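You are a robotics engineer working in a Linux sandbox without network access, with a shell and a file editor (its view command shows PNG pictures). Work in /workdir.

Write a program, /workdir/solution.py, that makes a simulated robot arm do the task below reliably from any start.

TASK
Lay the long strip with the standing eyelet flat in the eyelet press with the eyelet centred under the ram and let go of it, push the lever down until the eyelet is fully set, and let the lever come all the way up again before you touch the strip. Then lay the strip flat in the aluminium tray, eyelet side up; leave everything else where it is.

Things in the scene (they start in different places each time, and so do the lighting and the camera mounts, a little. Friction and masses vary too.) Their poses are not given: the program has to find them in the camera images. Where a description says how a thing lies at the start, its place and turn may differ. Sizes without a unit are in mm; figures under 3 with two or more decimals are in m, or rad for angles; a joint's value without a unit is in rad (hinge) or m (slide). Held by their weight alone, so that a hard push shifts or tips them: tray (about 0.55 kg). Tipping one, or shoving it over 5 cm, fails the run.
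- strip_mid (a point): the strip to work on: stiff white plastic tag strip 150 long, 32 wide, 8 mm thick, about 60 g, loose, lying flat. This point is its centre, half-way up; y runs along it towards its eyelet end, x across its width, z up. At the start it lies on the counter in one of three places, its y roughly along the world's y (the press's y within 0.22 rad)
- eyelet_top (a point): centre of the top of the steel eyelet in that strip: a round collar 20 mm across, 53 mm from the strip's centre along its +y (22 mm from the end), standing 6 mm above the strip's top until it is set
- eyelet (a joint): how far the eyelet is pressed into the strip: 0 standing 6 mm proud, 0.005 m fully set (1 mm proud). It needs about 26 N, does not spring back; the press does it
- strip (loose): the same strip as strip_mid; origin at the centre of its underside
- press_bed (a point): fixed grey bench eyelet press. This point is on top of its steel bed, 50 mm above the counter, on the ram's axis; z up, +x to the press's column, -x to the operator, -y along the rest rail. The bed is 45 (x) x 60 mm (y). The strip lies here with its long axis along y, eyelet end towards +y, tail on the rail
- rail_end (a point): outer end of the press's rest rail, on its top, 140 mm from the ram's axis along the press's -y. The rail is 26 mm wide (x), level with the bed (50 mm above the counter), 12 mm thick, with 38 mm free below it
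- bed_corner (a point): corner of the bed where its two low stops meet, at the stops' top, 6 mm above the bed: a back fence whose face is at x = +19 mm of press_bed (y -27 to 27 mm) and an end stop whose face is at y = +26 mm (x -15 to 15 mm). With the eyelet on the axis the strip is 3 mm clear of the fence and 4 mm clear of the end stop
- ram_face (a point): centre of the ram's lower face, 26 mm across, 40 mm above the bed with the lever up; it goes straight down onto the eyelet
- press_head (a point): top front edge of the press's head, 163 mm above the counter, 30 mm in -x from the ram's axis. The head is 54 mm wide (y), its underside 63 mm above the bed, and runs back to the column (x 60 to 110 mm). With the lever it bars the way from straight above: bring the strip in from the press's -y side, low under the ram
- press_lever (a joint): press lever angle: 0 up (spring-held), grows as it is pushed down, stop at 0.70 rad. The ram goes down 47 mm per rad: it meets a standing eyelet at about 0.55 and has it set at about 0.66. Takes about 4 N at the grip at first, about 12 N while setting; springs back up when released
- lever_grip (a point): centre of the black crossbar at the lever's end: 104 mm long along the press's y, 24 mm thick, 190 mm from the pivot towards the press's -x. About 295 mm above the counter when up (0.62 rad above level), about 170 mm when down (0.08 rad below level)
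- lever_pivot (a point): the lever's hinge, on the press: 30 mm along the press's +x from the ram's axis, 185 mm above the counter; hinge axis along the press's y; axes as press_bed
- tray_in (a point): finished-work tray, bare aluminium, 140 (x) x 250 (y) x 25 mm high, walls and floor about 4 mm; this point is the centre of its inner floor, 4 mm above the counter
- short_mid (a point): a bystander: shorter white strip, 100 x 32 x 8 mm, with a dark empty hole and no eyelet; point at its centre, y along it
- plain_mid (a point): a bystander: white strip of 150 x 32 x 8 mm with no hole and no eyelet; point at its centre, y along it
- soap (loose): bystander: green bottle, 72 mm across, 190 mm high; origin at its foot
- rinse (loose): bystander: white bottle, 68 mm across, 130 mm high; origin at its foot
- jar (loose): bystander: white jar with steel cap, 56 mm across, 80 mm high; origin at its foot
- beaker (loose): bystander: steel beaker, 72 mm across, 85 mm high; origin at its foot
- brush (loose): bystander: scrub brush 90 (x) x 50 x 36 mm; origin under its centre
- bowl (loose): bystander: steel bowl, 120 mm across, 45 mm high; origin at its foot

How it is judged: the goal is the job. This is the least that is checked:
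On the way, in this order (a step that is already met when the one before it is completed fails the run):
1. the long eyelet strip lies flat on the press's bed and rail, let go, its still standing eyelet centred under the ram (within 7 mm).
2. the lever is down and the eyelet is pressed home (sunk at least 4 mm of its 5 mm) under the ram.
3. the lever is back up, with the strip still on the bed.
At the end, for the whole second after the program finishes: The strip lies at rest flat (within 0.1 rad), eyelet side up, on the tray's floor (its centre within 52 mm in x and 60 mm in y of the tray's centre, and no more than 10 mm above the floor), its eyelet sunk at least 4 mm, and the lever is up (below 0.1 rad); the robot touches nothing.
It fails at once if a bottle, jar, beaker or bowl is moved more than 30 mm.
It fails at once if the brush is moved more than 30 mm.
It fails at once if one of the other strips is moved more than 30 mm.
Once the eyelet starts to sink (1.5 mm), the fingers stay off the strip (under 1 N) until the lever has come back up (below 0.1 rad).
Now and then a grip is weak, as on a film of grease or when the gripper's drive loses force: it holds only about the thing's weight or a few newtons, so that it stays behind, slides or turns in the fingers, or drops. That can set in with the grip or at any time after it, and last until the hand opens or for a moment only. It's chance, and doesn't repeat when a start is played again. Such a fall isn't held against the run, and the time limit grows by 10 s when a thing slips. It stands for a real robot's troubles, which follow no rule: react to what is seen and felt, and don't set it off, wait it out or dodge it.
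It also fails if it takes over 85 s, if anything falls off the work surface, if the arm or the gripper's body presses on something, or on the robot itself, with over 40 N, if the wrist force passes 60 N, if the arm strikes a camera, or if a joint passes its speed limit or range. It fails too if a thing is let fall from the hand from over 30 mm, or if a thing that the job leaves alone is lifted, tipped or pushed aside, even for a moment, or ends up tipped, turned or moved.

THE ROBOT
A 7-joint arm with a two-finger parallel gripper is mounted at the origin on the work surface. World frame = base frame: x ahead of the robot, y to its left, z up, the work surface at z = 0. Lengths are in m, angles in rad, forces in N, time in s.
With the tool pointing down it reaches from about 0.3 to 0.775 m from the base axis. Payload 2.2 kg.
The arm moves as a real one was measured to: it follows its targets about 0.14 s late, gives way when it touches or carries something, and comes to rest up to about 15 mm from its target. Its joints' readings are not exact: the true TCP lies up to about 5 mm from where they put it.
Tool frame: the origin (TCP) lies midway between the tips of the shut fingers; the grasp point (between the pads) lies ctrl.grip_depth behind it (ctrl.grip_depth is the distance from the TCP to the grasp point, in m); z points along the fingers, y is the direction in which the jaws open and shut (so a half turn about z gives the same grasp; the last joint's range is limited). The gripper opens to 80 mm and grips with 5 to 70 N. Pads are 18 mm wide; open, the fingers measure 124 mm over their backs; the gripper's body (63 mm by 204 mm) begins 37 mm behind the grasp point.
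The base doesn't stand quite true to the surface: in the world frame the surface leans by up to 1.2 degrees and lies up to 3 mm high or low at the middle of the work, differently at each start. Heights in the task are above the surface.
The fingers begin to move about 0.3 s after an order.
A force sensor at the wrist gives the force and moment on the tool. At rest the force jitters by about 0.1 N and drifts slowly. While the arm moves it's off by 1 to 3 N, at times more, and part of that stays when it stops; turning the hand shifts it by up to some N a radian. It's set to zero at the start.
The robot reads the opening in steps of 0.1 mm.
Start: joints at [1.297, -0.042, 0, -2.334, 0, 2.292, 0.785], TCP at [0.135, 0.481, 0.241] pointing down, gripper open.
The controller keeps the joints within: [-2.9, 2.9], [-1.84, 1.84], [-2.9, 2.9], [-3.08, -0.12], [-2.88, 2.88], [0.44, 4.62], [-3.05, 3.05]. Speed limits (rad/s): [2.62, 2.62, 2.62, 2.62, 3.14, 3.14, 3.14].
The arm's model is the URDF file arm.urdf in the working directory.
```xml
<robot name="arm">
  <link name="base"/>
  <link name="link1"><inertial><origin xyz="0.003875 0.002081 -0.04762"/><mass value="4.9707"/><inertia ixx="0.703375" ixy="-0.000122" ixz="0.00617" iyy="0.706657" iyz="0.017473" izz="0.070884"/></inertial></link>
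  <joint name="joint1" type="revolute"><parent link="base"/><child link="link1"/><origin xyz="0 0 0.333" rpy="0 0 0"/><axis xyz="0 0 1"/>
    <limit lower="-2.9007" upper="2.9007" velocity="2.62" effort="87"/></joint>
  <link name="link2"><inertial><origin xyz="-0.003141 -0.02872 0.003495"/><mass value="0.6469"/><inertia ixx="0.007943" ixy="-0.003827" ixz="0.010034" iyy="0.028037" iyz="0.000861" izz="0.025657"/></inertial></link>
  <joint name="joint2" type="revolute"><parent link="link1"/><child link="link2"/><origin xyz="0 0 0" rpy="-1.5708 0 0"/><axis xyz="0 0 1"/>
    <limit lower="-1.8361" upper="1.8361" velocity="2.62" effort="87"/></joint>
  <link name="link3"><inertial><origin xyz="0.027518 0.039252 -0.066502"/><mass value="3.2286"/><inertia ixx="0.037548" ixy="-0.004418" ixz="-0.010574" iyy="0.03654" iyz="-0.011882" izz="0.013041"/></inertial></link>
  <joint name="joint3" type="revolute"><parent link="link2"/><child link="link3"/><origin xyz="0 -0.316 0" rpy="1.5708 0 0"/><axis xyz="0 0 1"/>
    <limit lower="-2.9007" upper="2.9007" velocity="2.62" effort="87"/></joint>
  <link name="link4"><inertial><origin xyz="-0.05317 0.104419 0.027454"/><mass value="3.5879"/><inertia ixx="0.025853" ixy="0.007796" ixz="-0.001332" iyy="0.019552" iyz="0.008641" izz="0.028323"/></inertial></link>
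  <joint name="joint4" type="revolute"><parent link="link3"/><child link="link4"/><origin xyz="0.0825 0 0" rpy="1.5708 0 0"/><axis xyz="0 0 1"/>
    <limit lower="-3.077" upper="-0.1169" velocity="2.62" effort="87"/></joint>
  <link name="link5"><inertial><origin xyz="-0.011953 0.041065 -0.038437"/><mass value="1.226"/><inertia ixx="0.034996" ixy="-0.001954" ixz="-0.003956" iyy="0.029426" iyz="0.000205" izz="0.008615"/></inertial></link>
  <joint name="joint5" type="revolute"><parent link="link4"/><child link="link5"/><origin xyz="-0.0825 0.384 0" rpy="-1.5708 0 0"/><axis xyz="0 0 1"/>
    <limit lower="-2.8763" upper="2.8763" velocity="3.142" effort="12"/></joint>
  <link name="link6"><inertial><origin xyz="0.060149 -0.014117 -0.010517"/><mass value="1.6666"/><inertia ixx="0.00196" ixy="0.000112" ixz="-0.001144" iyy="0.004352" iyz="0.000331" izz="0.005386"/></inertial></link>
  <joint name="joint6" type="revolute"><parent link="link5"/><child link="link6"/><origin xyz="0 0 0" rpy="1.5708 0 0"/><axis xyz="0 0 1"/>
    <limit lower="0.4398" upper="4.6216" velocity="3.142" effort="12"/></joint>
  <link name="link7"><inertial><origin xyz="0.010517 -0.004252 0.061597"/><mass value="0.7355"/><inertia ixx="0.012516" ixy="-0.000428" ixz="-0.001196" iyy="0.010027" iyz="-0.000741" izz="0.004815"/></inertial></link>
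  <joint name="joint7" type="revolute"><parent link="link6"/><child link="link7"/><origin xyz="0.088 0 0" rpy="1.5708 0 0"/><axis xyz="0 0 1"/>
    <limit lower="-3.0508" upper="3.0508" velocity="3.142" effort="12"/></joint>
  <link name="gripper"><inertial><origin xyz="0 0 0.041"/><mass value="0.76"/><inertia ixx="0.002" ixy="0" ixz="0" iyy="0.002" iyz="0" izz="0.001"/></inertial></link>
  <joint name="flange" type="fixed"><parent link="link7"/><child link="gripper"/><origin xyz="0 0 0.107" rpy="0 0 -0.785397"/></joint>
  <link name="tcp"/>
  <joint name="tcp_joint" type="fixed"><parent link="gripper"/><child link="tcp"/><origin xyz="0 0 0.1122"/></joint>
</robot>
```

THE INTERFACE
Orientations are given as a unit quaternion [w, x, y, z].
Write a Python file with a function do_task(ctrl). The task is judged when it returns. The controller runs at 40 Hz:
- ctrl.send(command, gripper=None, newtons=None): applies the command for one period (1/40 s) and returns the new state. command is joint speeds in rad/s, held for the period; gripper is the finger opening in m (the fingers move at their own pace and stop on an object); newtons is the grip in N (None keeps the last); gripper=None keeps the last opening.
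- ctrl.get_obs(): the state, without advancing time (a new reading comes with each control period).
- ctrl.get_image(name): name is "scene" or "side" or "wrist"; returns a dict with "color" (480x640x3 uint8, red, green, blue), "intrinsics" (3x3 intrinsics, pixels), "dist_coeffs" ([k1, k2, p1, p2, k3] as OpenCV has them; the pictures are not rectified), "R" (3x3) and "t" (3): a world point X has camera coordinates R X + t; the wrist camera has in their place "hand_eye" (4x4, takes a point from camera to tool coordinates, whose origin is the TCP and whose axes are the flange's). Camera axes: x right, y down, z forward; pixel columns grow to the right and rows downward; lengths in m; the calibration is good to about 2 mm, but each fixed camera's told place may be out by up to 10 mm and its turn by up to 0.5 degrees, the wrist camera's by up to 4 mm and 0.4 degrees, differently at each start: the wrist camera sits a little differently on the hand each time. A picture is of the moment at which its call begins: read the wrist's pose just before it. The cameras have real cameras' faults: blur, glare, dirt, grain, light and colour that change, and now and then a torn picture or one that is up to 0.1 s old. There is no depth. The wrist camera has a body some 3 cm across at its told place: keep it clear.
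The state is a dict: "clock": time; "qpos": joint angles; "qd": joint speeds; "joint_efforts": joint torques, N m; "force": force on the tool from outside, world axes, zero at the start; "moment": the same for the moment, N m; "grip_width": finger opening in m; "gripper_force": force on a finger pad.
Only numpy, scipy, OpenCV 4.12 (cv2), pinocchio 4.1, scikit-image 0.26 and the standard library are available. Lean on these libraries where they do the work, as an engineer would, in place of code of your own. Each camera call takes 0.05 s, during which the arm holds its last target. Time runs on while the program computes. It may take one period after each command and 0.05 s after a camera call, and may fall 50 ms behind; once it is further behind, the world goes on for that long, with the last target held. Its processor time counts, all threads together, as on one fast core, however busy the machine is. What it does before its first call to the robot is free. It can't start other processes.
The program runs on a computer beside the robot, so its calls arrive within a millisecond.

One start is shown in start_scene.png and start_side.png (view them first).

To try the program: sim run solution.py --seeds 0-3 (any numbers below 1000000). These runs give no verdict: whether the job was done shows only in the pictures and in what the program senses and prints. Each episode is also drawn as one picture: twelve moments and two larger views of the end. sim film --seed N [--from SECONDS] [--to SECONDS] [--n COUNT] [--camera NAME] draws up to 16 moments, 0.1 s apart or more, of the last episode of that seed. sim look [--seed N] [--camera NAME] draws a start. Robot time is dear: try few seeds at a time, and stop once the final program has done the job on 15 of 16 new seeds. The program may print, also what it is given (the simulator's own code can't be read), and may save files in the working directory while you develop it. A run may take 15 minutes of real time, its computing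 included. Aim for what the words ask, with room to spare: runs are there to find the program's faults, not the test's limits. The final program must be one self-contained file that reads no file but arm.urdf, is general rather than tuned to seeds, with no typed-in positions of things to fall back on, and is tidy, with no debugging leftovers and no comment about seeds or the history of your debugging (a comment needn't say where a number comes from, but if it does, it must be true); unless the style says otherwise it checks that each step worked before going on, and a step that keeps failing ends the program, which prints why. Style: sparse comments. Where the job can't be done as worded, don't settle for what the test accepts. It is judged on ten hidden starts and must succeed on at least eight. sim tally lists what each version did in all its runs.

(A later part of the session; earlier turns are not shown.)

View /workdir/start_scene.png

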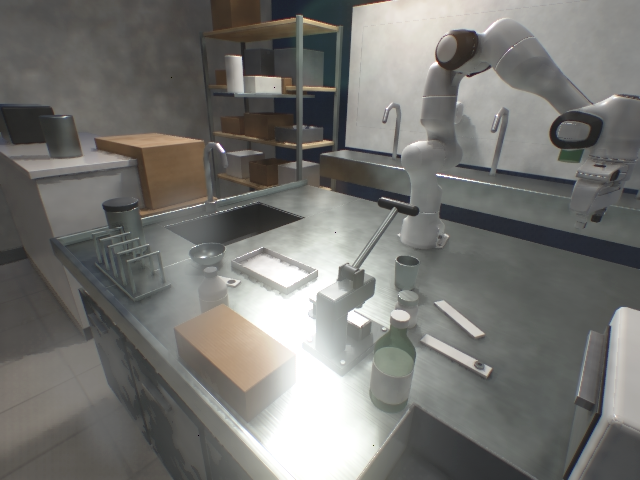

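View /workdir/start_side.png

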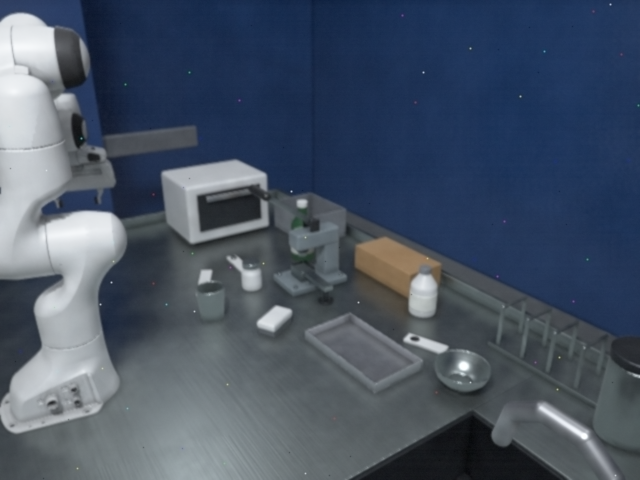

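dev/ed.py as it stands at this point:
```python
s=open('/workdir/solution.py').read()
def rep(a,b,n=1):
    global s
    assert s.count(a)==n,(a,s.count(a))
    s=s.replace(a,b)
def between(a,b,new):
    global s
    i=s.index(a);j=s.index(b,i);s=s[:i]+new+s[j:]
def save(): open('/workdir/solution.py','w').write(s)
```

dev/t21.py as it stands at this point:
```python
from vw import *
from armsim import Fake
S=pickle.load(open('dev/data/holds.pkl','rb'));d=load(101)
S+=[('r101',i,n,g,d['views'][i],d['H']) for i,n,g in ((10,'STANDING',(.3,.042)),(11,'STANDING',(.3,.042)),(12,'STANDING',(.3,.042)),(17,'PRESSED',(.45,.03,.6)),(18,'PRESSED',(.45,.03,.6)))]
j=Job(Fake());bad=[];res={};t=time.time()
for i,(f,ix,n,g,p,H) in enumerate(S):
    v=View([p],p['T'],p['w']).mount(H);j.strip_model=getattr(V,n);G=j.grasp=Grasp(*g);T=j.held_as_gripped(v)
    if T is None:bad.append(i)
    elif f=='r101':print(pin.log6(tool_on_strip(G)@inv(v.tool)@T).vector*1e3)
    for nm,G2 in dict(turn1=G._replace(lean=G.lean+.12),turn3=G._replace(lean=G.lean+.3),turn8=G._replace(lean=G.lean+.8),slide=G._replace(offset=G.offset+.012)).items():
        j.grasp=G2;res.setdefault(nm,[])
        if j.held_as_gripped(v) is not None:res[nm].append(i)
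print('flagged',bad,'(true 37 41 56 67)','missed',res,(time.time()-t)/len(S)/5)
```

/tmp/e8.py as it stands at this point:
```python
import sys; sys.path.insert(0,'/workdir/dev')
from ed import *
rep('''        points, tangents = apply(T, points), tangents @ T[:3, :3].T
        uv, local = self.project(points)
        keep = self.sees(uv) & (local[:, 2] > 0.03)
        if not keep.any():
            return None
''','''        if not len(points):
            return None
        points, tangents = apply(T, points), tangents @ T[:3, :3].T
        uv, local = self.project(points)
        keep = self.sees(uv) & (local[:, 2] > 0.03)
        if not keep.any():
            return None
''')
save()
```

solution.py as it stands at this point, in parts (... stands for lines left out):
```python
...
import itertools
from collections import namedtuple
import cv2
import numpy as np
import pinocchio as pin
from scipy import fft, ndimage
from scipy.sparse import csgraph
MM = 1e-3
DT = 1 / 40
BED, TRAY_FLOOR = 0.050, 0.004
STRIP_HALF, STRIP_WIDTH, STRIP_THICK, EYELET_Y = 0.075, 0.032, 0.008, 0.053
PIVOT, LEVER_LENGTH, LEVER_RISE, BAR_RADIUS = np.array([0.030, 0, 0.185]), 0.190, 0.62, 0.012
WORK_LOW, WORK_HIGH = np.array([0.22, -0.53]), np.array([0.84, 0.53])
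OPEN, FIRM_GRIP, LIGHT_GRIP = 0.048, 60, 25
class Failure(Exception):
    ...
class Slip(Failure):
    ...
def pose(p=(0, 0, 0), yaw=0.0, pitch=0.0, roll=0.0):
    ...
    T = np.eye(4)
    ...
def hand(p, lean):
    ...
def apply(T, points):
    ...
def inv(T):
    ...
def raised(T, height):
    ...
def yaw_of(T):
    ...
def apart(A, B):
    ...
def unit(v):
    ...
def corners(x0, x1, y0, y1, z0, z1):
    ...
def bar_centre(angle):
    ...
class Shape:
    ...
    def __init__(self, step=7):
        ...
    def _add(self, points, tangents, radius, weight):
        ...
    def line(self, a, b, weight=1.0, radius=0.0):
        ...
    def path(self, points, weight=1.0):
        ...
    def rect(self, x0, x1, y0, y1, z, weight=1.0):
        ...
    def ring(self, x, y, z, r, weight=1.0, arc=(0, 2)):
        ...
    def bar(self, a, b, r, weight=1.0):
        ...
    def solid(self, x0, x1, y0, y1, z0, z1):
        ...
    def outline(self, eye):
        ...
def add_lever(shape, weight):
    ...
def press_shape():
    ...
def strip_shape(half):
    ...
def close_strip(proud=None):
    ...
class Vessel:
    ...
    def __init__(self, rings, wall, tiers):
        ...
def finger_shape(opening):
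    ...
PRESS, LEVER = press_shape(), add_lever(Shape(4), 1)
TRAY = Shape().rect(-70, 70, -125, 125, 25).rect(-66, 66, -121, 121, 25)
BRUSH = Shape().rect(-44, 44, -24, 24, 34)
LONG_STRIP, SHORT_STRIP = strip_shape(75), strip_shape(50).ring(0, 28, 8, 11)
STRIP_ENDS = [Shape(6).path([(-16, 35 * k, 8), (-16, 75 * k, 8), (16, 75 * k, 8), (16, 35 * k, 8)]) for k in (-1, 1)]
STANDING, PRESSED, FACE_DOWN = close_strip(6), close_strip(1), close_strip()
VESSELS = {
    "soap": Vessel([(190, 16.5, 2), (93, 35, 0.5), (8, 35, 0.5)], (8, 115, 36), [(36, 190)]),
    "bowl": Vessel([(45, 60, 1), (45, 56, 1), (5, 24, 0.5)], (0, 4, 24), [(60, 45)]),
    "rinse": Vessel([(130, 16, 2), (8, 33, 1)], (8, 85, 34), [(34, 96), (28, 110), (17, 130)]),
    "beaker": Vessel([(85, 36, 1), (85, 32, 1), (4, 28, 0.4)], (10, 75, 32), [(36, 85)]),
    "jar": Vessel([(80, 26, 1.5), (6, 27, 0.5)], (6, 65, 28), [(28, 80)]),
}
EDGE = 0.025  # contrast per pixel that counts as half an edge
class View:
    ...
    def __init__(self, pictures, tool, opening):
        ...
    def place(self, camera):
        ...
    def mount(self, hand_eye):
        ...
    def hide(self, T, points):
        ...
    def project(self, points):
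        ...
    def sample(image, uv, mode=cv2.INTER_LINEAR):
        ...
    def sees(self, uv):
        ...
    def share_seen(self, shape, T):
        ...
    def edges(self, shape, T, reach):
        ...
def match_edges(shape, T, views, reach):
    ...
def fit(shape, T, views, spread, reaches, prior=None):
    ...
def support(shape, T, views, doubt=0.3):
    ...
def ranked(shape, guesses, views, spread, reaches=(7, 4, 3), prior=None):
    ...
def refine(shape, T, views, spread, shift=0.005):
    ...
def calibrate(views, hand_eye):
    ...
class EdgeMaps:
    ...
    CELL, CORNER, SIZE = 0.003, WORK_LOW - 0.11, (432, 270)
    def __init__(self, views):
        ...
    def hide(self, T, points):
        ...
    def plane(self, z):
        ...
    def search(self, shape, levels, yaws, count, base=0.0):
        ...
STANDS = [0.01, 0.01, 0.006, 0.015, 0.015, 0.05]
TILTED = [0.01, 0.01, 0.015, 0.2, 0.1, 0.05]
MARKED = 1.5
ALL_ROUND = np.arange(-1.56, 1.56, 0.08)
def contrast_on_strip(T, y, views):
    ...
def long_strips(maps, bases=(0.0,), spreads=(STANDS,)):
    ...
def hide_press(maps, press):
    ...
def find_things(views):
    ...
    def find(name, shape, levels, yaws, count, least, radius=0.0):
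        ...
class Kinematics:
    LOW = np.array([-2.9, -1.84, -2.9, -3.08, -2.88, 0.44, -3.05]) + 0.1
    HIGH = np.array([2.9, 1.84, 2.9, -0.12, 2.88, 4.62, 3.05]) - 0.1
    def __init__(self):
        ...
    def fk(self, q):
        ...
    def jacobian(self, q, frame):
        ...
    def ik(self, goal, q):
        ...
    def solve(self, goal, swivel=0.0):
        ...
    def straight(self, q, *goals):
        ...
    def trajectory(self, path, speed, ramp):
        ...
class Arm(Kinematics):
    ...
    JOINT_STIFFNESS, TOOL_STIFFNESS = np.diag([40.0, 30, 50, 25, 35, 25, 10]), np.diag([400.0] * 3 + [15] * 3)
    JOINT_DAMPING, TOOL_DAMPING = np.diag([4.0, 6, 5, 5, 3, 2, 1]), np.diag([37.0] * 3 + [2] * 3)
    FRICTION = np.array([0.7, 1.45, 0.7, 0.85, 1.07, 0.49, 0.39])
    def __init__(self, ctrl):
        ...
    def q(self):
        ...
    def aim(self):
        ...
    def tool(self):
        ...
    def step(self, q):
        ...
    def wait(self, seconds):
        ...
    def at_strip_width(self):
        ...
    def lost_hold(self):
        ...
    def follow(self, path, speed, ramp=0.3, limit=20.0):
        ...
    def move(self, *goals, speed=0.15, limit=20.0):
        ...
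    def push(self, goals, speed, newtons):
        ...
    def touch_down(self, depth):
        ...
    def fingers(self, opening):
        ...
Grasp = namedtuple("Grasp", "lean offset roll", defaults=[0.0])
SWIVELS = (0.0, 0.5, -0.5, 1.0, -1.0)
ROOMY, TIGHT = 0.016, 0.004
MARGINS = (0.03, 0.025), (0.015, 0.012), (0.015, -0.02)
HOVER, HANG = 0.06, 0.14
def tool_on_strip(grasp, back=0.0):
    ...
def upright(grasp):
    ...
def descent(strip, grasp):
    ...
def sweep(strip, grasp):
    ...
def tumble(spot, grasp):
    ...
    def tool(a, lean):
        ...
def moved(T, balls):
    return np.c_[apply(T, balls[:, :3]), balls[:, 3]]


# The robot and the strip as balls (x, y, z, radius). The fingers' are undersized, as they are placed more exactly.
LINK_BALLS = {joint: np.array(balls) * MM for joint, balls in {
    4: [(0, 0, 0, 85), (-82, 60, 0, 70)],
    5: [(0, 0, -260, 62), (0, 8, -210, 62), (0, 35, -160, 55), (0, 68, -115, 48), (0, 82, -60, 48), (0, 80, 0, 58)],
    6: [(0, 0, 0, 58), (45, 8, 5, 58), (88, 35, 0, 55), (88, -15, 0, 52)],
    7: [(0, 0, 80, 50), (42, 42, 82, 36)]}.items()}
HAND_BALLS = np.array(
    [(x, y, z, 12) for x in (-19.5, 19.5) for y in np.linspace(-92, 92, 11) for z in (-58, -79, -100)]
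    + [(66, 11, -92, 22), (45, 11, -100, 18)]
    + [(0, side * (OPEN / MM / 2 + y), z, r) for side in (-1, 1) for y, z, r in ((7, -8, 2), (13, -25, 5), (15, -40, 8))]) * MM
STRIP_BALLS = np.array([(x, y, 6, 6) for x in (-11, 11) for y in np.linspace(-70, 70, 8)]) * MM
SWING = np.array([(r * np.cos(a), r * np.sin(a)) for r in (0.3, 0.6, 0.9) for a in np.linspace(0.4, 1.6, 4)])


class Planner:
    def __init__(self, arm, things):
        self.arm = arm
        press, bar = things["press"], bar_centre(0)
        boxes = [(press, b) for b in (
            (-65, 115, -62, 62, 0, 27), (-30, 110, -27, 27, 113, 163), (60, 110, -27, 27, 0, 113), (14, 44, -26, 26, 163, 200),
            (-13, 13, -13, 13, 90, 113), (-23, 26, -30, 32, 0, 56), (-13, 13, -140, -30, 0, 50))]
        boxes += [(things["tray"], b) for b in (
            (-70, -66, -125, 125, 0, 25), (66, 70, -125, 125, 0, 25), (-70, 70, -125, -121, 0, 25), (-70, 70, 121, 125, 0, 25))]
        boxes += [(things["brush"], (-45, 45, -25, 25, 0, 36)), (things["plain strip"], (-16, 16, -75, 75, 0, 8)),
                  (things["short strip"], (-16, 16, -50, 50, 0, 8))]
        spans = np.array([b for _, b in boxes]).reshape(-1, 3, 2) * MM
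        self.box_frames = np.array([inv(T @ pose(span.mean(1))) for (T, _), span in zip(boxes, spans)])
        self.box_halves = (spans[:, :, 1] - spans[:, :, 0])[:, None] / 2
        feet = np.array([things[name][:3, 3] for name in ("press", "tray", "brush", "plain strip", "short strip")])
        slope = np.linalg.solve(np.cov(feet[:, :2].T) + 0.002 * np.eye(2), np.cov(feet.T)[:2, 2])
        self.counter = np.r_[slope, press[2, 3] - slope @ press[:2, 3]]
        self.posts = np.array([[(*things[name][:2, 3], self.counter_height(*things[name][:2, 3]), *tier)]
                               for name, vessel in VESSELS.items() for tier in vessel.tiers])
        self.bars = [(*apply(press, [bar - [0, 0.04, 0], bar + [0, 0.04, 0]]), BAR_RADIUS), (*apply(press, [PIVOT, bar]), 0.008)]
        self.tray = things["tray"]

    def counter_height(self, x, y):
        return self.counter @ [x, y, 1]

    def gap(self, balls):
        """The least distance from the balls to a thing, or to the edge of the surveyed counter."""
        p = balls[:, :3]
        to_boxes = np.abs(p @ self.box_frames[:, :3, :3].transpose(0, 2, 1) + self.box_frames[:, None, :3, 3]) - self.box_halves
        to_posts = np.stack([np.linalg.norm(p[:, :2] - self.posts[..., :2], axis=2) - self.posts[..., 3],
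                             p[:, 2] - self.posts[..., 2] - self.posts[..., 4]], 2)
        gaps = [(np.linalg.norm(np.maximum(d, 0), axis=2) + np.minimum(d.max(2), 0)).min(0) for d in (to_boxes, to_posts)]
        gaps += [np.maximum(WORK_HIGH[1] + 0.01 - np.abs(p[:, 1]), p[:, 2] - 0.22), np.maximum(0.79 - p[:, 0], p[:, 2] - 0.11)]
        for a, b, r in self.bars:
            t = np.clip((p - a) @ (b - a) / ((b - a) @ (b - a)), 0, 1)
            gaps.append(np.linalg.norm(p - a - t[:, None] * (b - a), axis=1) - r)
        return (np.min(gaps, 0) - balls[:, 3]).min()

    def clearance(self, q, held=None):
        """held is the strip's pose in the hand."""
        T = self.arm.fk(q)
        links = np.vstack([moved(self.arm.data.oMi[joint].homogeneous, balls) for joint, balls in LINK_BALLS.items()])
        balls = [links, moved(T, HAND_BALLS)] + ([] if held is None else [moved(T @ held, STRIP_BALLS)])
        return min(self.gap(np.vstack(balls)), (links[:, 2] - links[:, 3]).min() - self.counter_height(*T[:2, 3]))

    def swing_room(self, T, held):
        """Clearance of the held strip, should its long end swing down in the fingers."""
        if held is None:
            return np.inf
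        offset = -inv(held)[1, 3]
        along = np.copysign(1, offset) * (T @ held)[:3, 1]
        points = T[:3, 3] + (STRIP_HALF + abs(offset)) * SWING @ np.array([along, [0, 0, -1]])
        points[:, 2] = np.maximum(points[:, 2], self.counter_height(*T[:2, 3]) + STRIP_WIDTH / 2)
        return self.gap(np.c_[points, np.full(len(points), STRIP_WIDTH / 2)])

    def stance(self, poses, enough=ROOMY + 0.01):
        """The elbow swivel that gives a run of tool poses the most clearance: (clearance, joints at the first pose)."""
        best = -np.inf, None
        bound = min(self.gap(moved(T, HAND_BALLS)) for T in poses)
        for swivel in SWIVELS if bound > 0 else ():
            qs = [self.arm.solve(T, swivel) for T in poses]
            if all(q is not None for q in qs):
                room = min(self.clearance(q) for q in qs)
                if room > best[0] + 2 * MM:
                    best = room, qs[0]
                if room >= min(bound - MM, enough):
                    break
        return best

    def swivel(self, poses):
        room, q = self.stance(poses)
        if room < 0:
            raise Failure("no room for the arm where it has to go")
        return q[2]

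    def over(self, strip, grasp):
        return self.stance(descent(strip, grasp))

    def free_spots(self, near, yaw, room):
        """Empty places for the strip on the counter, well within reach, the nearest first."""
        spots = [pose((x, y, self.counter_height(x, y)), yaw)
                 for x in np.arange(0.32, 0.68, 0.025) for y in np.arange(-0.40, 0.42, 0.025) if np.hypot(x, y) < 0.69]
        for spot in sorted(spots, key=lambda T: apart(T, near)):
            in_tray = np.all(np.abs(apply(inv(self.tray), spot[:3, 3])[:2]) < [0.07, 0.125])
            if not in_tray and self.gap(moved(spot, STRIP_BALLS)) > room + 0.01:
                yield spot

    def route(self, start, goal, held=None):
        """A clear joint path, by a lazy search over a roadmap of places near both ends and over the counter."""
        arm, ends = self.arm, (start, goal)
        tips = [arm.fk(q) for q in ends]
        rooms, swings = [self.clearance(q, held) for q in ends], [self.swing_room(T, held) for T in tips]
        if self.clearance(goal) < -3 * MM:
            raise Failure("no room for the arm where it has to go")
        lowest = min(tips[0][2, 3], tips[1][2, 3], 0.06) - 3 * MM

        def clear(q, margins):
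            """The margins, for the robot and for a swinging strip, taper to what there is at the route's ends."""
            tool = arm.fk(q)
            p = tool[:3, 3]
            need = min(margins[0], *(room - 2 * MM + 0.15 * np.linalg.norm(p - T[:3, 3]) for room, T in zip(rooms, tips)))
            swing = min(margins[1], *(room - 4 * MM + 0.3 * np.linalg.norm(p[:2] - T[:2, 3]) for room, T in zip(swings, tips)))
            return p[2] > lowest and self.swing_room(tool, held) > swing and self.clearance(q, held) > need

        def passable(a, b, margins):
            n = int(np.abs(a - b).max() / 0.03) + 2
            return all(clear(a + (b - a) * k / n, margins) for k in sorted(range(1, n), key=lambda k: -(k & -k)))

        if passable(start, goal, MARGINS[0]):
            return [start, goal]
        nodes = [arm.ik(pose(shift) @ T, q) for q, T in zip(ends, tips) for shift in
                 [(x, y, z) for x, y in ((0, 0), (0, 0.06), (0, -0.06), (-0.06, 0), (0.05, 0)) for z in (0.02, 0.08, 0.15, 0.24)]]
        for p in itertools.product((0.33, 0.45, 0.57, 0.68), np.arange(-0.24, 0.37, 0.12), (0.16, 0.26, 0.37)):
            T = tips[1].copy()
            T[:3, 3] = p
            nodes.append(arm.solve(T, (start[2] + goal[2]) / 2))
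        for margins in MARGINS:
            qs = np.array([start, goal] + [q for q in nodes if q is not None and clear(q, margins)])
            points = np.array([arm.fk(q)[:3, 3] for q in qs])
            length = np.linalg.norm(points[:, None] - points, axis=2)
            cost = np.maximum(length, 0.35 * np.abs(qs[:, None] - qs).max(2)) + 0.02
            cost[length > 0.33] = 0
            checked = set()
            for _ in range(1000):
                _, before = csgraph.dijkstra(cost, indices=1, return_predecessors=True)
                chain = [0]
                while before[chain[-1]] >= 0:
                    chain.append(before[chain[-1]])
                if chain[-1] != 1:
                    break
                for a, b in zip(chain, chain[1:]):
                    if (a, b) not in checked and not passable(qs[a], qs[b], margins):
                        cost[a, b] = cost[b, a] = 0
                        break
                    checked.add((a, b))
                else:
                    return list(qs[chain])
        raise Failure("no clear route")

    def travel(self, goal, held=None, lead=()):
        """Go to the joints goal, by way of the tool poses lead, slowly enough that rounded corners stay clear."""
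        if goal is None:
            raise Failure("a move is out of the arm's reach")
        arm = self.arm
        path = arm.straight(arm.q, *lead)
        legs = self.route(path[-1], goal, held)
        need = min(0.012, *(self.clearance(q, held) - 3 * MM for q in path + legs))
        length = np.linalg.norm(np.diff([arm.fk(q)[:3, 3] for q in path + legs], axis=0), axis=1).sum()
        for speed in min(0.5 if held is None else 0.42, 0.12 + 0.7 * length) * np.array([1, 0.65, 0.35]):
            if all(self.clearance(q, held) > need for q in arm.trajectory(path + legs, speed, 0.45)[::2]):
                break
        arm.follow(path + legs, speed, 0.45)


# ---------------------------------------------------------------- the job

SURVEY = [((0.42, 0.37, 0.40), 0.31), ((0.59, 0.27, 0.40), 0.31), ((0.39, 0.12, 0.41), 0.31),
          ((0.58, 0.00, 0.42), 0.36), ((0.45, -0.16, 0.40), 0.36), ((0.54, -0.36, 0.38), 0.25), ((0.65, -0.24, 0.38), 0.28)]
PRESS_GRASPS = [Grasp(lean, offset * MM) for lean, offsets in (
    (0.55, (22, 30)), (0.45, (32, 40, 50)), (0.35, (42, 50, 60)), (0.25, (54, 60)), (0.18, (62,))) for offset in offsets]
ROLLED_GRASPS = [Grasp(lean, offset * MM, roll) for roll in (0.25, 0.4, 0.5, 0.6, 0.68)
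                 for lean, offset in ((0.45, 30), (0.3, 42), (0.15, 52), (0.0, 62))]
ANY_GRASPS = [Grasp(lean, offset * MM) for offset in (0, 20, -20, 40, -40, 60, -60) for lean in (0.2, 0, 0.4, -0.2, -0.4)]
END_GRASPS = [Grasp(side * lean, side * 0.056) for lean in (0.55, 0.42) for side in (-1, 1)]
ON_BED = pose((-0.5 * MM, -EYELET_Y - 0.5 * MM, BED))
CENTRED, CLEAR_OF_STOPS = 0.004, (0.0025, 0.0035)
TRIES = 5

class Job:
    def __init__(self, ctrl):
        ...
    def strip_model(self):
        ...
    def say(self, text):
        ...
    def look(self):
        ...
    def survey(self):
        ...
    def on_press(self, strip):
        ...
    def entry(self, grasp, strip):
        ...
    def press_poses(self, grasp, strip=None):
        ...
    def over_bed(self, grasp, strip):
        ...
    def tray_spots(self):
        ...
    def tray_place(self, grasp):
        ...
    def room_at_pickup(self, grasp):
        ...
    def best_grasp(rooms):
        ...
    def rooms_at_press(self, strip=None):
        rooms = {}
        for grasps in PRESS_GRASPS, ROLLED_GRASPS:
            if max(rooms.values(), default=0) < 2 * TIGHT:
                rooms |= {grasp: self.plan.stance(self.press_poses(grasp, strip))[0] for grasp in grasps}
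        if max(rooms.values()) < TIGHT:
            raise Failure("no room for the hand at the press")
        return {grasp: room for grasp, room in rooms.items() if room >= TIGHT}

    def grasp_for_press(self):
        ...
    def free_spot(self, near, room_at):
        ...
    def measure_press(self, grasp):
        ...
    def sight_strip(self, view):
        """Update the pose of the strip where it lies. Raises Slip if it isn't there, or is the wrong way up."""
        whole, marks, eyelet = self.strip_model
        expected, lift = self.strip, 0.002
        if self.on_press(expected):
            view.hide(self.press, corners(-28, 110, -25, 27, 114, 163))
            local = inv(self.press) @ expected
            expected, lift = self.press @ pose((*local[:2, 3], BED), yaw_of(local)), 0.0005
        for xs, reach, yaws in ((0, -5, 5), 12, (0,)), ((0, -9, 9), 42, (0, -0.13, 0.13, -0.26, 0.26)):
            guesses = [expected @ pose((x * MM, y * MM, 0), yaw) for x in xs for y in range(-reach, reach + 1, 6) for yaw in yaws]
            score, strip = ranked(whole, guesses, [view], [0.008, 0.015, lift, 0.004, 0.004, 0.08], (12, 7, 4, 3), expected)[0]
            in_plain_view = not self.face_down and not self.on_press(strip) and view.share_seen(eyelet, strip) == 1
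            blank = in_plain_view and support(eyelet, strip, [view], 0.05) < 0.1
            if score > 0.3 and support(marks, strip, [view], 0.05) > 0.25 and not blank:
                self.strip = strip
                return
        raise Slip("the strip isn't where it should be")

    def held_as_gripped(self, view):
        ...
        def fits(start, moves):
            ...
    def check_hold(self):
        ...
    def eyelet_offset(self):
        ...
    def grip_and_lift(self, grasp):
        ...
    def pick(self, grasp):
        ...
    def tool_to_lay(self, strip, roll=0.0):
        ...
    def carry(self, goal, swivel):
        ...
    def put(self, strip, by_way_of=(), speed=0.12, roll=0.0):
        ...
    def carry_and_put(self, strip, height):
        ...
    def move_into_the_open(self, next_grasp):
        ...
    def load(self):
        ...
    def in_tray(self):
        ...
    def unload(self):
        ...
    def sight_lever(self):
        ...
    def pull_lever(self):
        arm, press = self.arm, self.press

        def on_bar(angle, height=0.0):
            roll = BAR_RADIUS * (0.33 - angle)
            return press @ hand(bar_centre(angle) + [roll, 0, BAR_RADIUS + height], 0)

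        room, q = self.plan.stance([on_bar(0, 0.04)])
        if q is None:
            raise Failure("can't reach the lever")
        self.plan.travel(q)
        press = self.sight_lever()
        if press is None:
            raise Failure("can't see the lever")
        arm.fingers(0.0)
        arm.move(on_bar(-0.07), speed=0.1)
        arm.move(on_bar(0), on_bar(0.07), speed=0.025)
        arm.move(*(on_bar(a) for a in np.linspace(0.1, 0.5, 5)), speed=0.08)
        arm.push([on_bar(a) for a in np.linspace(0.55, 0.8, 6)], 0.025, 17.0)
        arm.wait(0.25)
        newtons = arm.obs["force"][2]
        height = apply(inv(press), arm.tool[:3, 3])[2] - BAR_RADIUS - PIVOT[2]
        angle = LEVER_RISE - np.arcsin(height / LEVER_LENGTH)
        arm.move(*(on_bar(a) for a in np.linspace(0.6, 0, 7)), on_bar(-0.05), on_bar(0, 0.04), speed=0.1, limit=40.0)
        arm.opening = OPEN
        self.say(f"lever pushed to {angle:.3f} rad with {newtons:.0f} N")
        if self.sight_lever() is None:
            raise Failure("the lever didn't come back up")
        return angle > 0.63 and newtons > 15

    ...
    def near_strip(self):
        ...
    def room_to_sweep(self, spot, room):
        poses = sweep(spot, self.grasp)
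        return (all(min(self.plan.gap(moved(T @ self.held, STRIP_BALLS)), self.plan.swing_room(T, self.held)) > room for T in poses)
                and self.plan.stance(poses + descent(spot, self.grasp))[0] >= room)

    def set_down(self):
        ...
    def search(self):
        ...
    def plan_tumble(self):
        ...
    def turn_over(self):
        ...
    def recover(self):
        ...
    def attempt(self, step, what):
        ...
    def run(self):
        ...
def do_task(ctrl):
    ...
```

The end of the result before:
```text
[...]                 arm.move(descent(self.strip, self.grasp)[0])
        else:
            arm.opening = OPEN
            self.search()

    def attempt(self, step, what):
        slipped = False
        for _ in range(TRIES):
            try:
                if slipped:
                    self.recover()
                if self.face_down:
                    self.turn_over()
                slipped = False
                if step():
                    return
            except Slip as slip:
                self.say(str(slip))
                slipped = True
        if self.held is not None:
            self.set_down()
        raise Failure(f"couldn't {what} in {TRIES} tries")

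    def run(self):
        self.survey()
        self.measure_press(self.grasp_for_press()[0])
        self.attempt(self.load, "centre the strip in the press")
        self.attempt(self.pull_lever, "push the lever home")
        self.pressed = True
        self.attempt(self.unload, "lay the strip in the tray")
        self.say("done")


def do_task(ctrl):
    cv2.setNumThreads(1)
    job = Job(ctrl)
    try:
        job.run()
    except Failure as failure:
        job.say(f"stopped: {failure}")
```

```bash
cd /workdir && awk 'length>120{print NR": "$0}' solution.py
```

```text
153:     s.solid(-27, 107, -24, 24, 116, 160).rect(-27, 108, -25, 25, 162, 0.4).line((-24, -24, 115.5), (56, -24, 115.5), 0.3)
414:     values = [np.linalg.norm(view.sample(view.gradient, uv), axis=-1).mean() for view, uv in spots if view.sees(uv).all()]
419:     """Each long strip in view, y towards its more marked end, and how much that end stands out; the most marked first."""
445:                    if all(apart(T, found[other]) > 0.9 * (radius + VESSELS[other].radius) for other in VESSELS if other in found)]
528:         spans = np.maximum(np.linalg.norm(np.diff(tips, axis=0), axis=1) / speed, np.abs(np.diff(path, axis=0)).max(1) / 1.3)
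532:         return np.array([np.convolve(np.interp(clock, times, joint), kernel / kernel.sum(), "valid") for joint in path.T]).T
679:     side, length, angles = np.copysign(1, grasp.offset), STRIP_HALF + abs(grasp.offset) + 0.004, np.linspace(1.2, 0.3, 6)
703:     + [(0, side * (OPEN / MM / 2 + y), z, r) for side in (-1, 1) for y, z, r in ((7, -8, 2), (13, -25, 5), (15, -40, 8))]) * MM
713:             (-65, 115, -62, 62, 0, 27), (-30, 110, -27, 27, 113, 163), (60, 110, -27, 27, 0, 113), (14, 44, -26, 26, 163, 200),
716:             (-70, -66, -125, 125, 0, 25), (66, 70, -125, 125, 0, 25), (-70, 70, -125, -121, 0, 25), (-70, 70, 121, 125, 0, 25))]
727:         self.bars = [(*apply(press, [bar - [0, 0.04, 0], bar + [0, 0.04, 0]]), BAR_RADIUS), (*apply(press, [PIVOT, bar]), 0.008)]
736:         to_boxes = np.abs(p @ self.box_frames[:, :3, :3].transpose(0, 2, 1) + self.box_frames[:, None, :3, 3]) - self.box_halves
739:         gaps = [(np.linalg.norm(np.maximum(d, 0), axis=2) + np.minimum(d.max(2), 0)).min(0) for d in (to_boxes, to_posts)]
740:         gaps += [np.maximum(WORK_HIGH[1] + 0.01 - np.abs(p[:, 1]), p[:, 2] - 0.22), np.maximum(0.79 - p[:, 0], p[:, 2] - 0.11)]
808:             need = min(margins[0], *(room - 2 * MM + 0.15 * np.linalg.norm(p - T[:3, 3]) for room, T in zip(rooms, tips)))
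809:             swing = min(margins[1], *(room - 4 * MM + 0.3 * np.linalg.norm(p[:2] - T[:2, 3]) for room, T in zip(swings, tips)))
819:                  [(x, y, z) for x, y in ((0, 0), (0, 0.06), (0, -0.06), (-0.06, 0), (0.05, 0)) for z in (0.02, 0.08, 0.15, 0.24)]]
865:           ((0.58, 0.00, 0.42), 0.36), ((0.45, -0.16, 0.40), 0.36), ((0.54, -0.36, 0.38), 0.25), ((0.65, -0.24, 0.38), 0.28)]
867:     (0.55, (22, 30)), (0.45, (32, 40, 50)), (0.35, (42, 50, 60)), (0.25, (54, 60)), (0.18, (62,))) for offset in offsets]
870: ANY_GRASPS = [Grasp(lean, offset * MM) for offset in (0, 20, -20, 40, -40, 60, -60) for lean in (0.2, 0, 0.4, -0.2, -0.4)]
939:         return [self.things["tray"] @ pose((x, y, TRAY_FLOOR)) for y in (0, -0.01, 0.02, -0.02) for x in (0, -0.02, 0.02)]
1014:             guesses = [expected @ pose((x * MM, y * MM, 0), yaw) for x in xs for y in range(-reach, reach + 1, 6) for yaw in yaws]
1015:             score, strip = ranked(whole, guesses, [view], [0.008, 0.015, lift, 0.004, 0.004, 0.08], (12, 7, 4, 3), expected)[0]
1024:         """The strip's pose if it sits in the fingers as it was gripped; None if turned or slid fits the picture better."""
1034:         seats = itertools.product((0, -0.003, 0.003) if in_frame else (0,), {(0, 0), (-0.006 * roll, 0), (0, roll / 2), (0, roll)})
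1039:         beaten = any(s > 1.5 * score or (s > 1.15 * score and m > max(mark, 0.25)) for s, m, _ in fits(strip, slides + turns))
1072:         self.plan.travel(arm.solve(self.over_bed(grasp, self.strip) if on_press else descent(self.strip, grasp)[0], q[2]))
1086:             arm.move(self.strip @ tool_on_strip(grasp, 0.009 + 0.01 * grasp.roll), self.entry(grasp, self.strip) @ tool, speed=0.1)
1103:         """The tool pose, rolled by roll, that has the held strip's lower edge where it will be when the strip lies flat."""
1132:         spot = self.free_spot(self.strip, lambda T, room: all(self.plan.over(T, g)[0] >= room for g in (next_grasp, grasp)))
1224:         return (all(min(self.plan.gap(moved(T @ self.held, STRIP_BALLS)), self.plan.swing_room(T, self.held)) > room for T in poses)
```

```bash
cd /workdir && OMP_NUM_THREADS=1 python3 dev/lay.py 24 | sed 's/cpu [0-9.]*//' > /tmp/before.txt; cat > /tmp/e15.py <<'P'
import sys; sys.path.insert(0,'/workdir/dev')
from ed import *
rep('.rect(-27, 108, -25, 25, 162, 0.4).line(','.rect(-27, 108, -25, 25, 162, 0.4)\n    s.line(')
rep('axis=-1).mean() for view, uv in spots if','axis=-1).mean()\n              for view, uv in spots if')
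rep('y towards its more marked end, and how much that end stands out; the most marked first.','y towards its more marked end, and how marked that is; the most marked first.')
rep('VESSELS[other].radius) for other in VESSELS','VESSELS[other].radius)\n                          for other in VESSELS')
rep('axis=1) / speed, np.abs(','axis=1) / speed,\n                           np.abs(')
rep('''        return np.array([np.convolve(np.interp(clock, times, joint), kernel / kernel.sum(), "valid") for joint in path.T]).T''',
'''        kernel /= kernel.sum()
        return np.array([np.convolve(np.interp(clock, times, joint), kernel, "valid") for joint in path.T]).T''')
rep('''    side, length, angles = np.copysign(1, grasp.offset), STRIP_HALF + abs(grasp.offset) + 0.004, np.linspace(1.2, 0.3, 6)
''','''    side, length = np.copysign(1, grasp.offset), STRIP_HALF + abs(grasp.offset) + 0.004
    angles = np.linspace(1.2, 0.3, 6)
''')
rep('z, r) for side in (-1, 1) for y, z, r in','z, r)\n       for side in (-1, 1) for y, z, r in')
between('''        boxes = [(press, b) for b in (''','''        boxes += [(things["brush"]''','''        boxes = [(press, b) for b in (
            (-65, 115, -62, 62, 0, 27), (-30, 110, -27, 27, 113, 163), (60, 110, -27, 27, 0, 113),
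            (14, 44, -26, 26, 163, 200), (-13, 13, -13, 13, 90, 113), (-23, 26, -30, 32, 0, 56),
            (-13, 13, -140, -30, 0, 50))]
        boxes += [(things["tray"], b) for b in (
            (-70, -66, -125, 125, 0, 25), (66, 70, -125, 125, 0, 25),
            (-70, 70, -125, -121, 0, 25), (-70, 70, 121, 125, 0, 25))]
''')
rep('BAR_RADIUS), (*apply(press, [PIVOT','BAR_RADIUS),\n                     (*apply(press, [PIVOT')
rep('''        to_boxes = np.abs(p @ self.box_frames[:, :3, :3].transpose(0, 2, 1) + self.box_frames[:, None, :3, 3]) - self.box_halves
''','''        in_boxes = p @ self.box_frames[:, :3, :3].transpose(0, 2, 1) + self.box_frames[:, None, :3, 3]
        to_boxes = np.abs(in_boxes) - self.box_halves
''')
rep('.min(0) for d in (to_boxes','.min(0)\n                for d in (to_boxes')
rep('p[:, 2] - 0.22), np.maximum(','p[:, 2] - 0.22),\n                 np.maximum(')
rep('''            p = tool[:3, 3]
            need = min(margins[0], *(room - 2 * MM + 0.15 * np.linalg.norm(p - T[:3, 3]) for room, T in zip(rooms, tips)))
            swing = min(margins[1], *(room - 4 * MM + 0.3 * np.linalg.norm(p[:2] - T[:2, 3]) for room, T in zip(swings, tips)))
            return p[2] > lowest and''','''            away = np.array(tips)[:, :3, 3] - tool[:3, 3]
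            need = min(margins[0], *(rooms - 2 * MM + 0.15 * np.linalg.norm(away, axis=1)))
            swing = min(margins[1], *(swings - 4 * MM + 0.3 * np.linalg.norm(away[:, :2], axis=1)))
            return tool[2, 3] > lowest and''')
rep('''        rooms, swings = [self.clearance(q, held) for q in ends], [self.swing_room(T, held) for T in tips]
''','''        rooms = np.array([self.clearance(q, held) for q in ends])
        swings = np.array([self.swing_room(T, held) for T in tips])
''')
between('''        nodes = [arm.ik(pose(shift)''','''        for p in itertools.product((0.33''','''        shifts = [(x, y, z) for x, y in ((0, 0), (0, 0.06), (0, -0.06), (-0.06, 0), (0.05, 0))
                  for z in (0.02, 0.08, 0.15, 0.24)]
        nodes = [arm.ik(pose(shift) @ T, q) for q, T in zip(ends, tips) for shift in shifts]
''')
rep('0.25), ((0.65, -0.24','0.25),\n          ((0.65, -0.24')
between('PRESS_GRASPS = [','ROLLED_GRASPS','''PRESS_GRASPS = [Grasp(lean, offset * MM) for lean, offsets in
                ((0.55, (22, 30)), (0.45, (32, 40, 50)), (0.35, (42, 50, 60)), (0.25, (54, 60)), (0.18, (62,)))
                for offset in offsets]
''')
rep('(0, 20, -20, 40, -40, 60, -60) for lean','(0, 20, -20, 40, -40, 60, -60)\n              for lean')
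rep('TRAY_FLOOR)) for y in (0, -0.01','TRAY_FLOOR))\n                for y in (0, -0.01')
rep('''yaw) for x in xs for y in range(-reach, reach + 1, 6) for yaw in yaws]
            score, strip = ranked(whole, guesses, [view], [0.008, 0.015, lift, 0.004, 0.004, 0.08], (12, 7, 4, 3), expected)[0]''',
'''yaw)
                       for x in xs for y in range(-reach, reach + 1, 6) for yaw in yaws]
            score, strip = ranked(whole, guesses, [view], spread, (12, 7, 4, 3), expected)[0]''')
rep('''        for xs, reach, yaws in ((0, -5, 5)''','''        spread = [0.008, 0.015, lift, 0.004, 0.004, 0.08]
        for xs, reach, yaws in ((0, -5, 5)''')
rep('''if it sits in the fingers as it was gripped; None if turned or slid fits the picture better.''','''if it sits in the fingers as it was gripped; None if turned or slid fits better.''')
rep('''if in_frame else (0,), {(0, 0)''','''if in_frame else (0,),
                                  {(0, 0)''')
rep('''max(mark, 0.25)) for s, m, _ in''','''max(mark, 0.25))
                     for s, m, _ in''')
rep('''        self.plan.travel(arm.solve(self.over_bed(grasp, self.strip) if on_press else descent(self.strip, grasp)[0], q[2]))
''','''        above = self.over_bed(grasp, self.strip) if on_press else descent(self.strip, grasp)[0]
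        self.plan.travel(arm.solve(above, q[2]))
''')
rep('''            arm.move(self.strip @ tool_on_strip(grasp, 0.009 + 0.01 * grasp.roll), self.entry(grasp, self.strip) @ tool, speed=0.1)
''','''            lifted = self.strip @ tool_on_strip(grasp, 0.009 + 0.01 * grasp.roll)
            arm.move(lifted, self.entry(grasp, self.strip) @ tool, speed=0.1)
''')
rep("""that has the held strip's lower edge where it will be when the strip lies flat.""","""that has the held strip's lower edge where it is to lie.""")
rep('''self.free_spot(self.strip, lambda T, room: all(''','''self.free_spot(
            self.strip, lambda T, room: all(''')
rep('''        poses = sweep(spot, self.grasp)
        return (all(min(self.plan.gap(moved(T @ self.held, STRIP_BALLS)), self.plan.swing_room(T, self.held)) > room for T in poses)
                and self.plan.stance(poses + descent(spot, self.grasp))[0] >= room)''','''        plan, held, poses = self.plan, self.held, sweep(spot, self.grasp)
        return (all(min(plan.gap(moved(T @ held, STRIP_BALLS)), plan.swing_room(T, held)) > room for T in poses)
                and plan.stance(poses + descent(spot, self.grasp))[0] >= room)''')
rep('''            roll = BAR_RADIUS * (0.33 - angle)
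            return press @ hand(bar_centre(angle) + [roll, 0, BAR_RADIUS + height], 0)''','''            rolled_on = BAR_RADIUS * (0.33 - angle)
            return press @ hand(bar_centre(angle) + [rolled_on, 0, BAR_RADIUS + height], 0)''')
rep('room, q = self.plan.stance([on_bar','_, q = self.plan.stance([on_bar')
save()
P
python3 /tmp/e15.py; awk 'length>120{print NR": "$0}' solution.py; OMP_NUM_THREADS=1 python3 dev/lay.py 24 | sed 's/cpu [0-9.]*//' > /tmp/after.txt; diff /tmp/before.txt /tmp/after.txt; python3 dev/t21.py | tail -1 | cut -c1-60; sim run solution.py --seeds 200-203; sim tally | tail -1
```

```text
3c3
< ok 26 of 26 T [54.1 61.1 62.4] [1.9 2.6] rolled [0.5, 0.6] staged 13
---
> ok 26 of 26 T [54.1 61.1 62.3] [1.9 2.4] rolled [0.5, 0.6] staged 13
seed 200: ran (59.48 s, 5.35 s of it while the program computed)
  peaks (forces smoothed over 0.04 s; joint_speed as a share of its limit): {'wrist_N': 25.52, 'joint_speed': 0.54}
  printed:
      8.2 s  found the press at [0.663 0.021], the strip at [ 0.638 -0.304] and the tray at [ 0.468 -0.363]
     13.6 s  no room to take the strip as the press needs it; moving it to [ 0.52  -0.125]
     35.8 s  strip on the bed, eyelet [-0.8 -0.9] mm from the ram's axis
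     45.8 s  lever pushed to 0.664 rad with 25 N
     58.1 s  strip at [ 2. 20.] mm from the tray's centre
     58.1 s  done
seed 201: ran (59.93 s, 5.21 s of it while the program computed)
  peaks (forces smoothed over 0.04 s; joint_speed as a share of its limit): {'wrist_N': 26.2, 'joint_speed': 0.54}
  printed:
      8.2 s  found the press at [ 0.602 -0.014], the strip at [0.651 0.18 ] and the tray at [ 0.429 -0.227]
     13.8 s  no room to take the strip as the press needs it; moving it to [0.57  0.325]
     37.0 s  strip on the bed, eyelet [-0.2 -1.2] mm from the ram's axis
     47.0 s  lever pushed to 0.662 rad with 26 N
     58.6 s  strip at [ 4. -0.] mm from the tray's centre
     58.6 s  done
seed 202: ran (48.98 s, 4.83 s of it while the program computed)
  peaks (forces smoothed over 0.04 s; joint_speed as a share of its limit): {'wrist_N': 26.91, 'joint_speed': 0.54}
  printed:
      8.2 s  found the press at [ 0.542 -0.033], the strip at [ 0.615 -0.273] and the tray at [ 0.428 -0.358]
     25.8 s  strip on the bed, eyelet [-0.5 -0.3] mm from the ram's axis
     35.6 s  lever pushed to 0.658 rad with 25 N
     47.6 s  strip at [-1. 19.] mm from the tray's centre
     47.6 s  done
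seed 203: ran (51.58 s, 4.98 s of it while the program computed)
  peaks (forces smoothed over 0.04 s; joint_speed as a share of its limit): {'wrist_N': 26.0, 'joint_speed': 0.54}
  printed:
      8.2 s  found the press at [0.57  0.131], the strip at [0.417 0.375] and the tray at [ 0.41  -0.175]
     28.9 s  strip on the bed, eyelet [-0.6 -0.1] mm from the ram's axis
     38.9 s  lever pushed to 0.668 rad with 25 N
     50.2 s  strip at [-1. -1.] mm from the tray's centre
     50.2 s  done
seed 200 drawn, picture: /workdir/pics/film_53_200.png
seed 201 drawn, picture: /workdir/pics/film_53_201.png
seed 202 drawn, picture: /workdir/pics/film_53_202.png
seed 203 drawn, picture: /workdir/pics/film_53_203.png
4 run
version 23, solution.py as it stands: 4 runs, on seeds 200-203; peak wrist force 27 N, highest fall 0 mm, largest shift of a thing to be left alone 0 mm
Traceback (most recent call last):
  File "/workdir/dev/t21.py", line 7, in <module>
    v=View([p],p['T'],p['w']).mount(H);j.strip_model=getattr(V,n);G=j.grasp=Grasp(*g);T=j.held_as_gripped(v)
                                       ^^^^^^^^^^^^^
AttributeError: property 'strip_model' of 'Job' object has no setter
```

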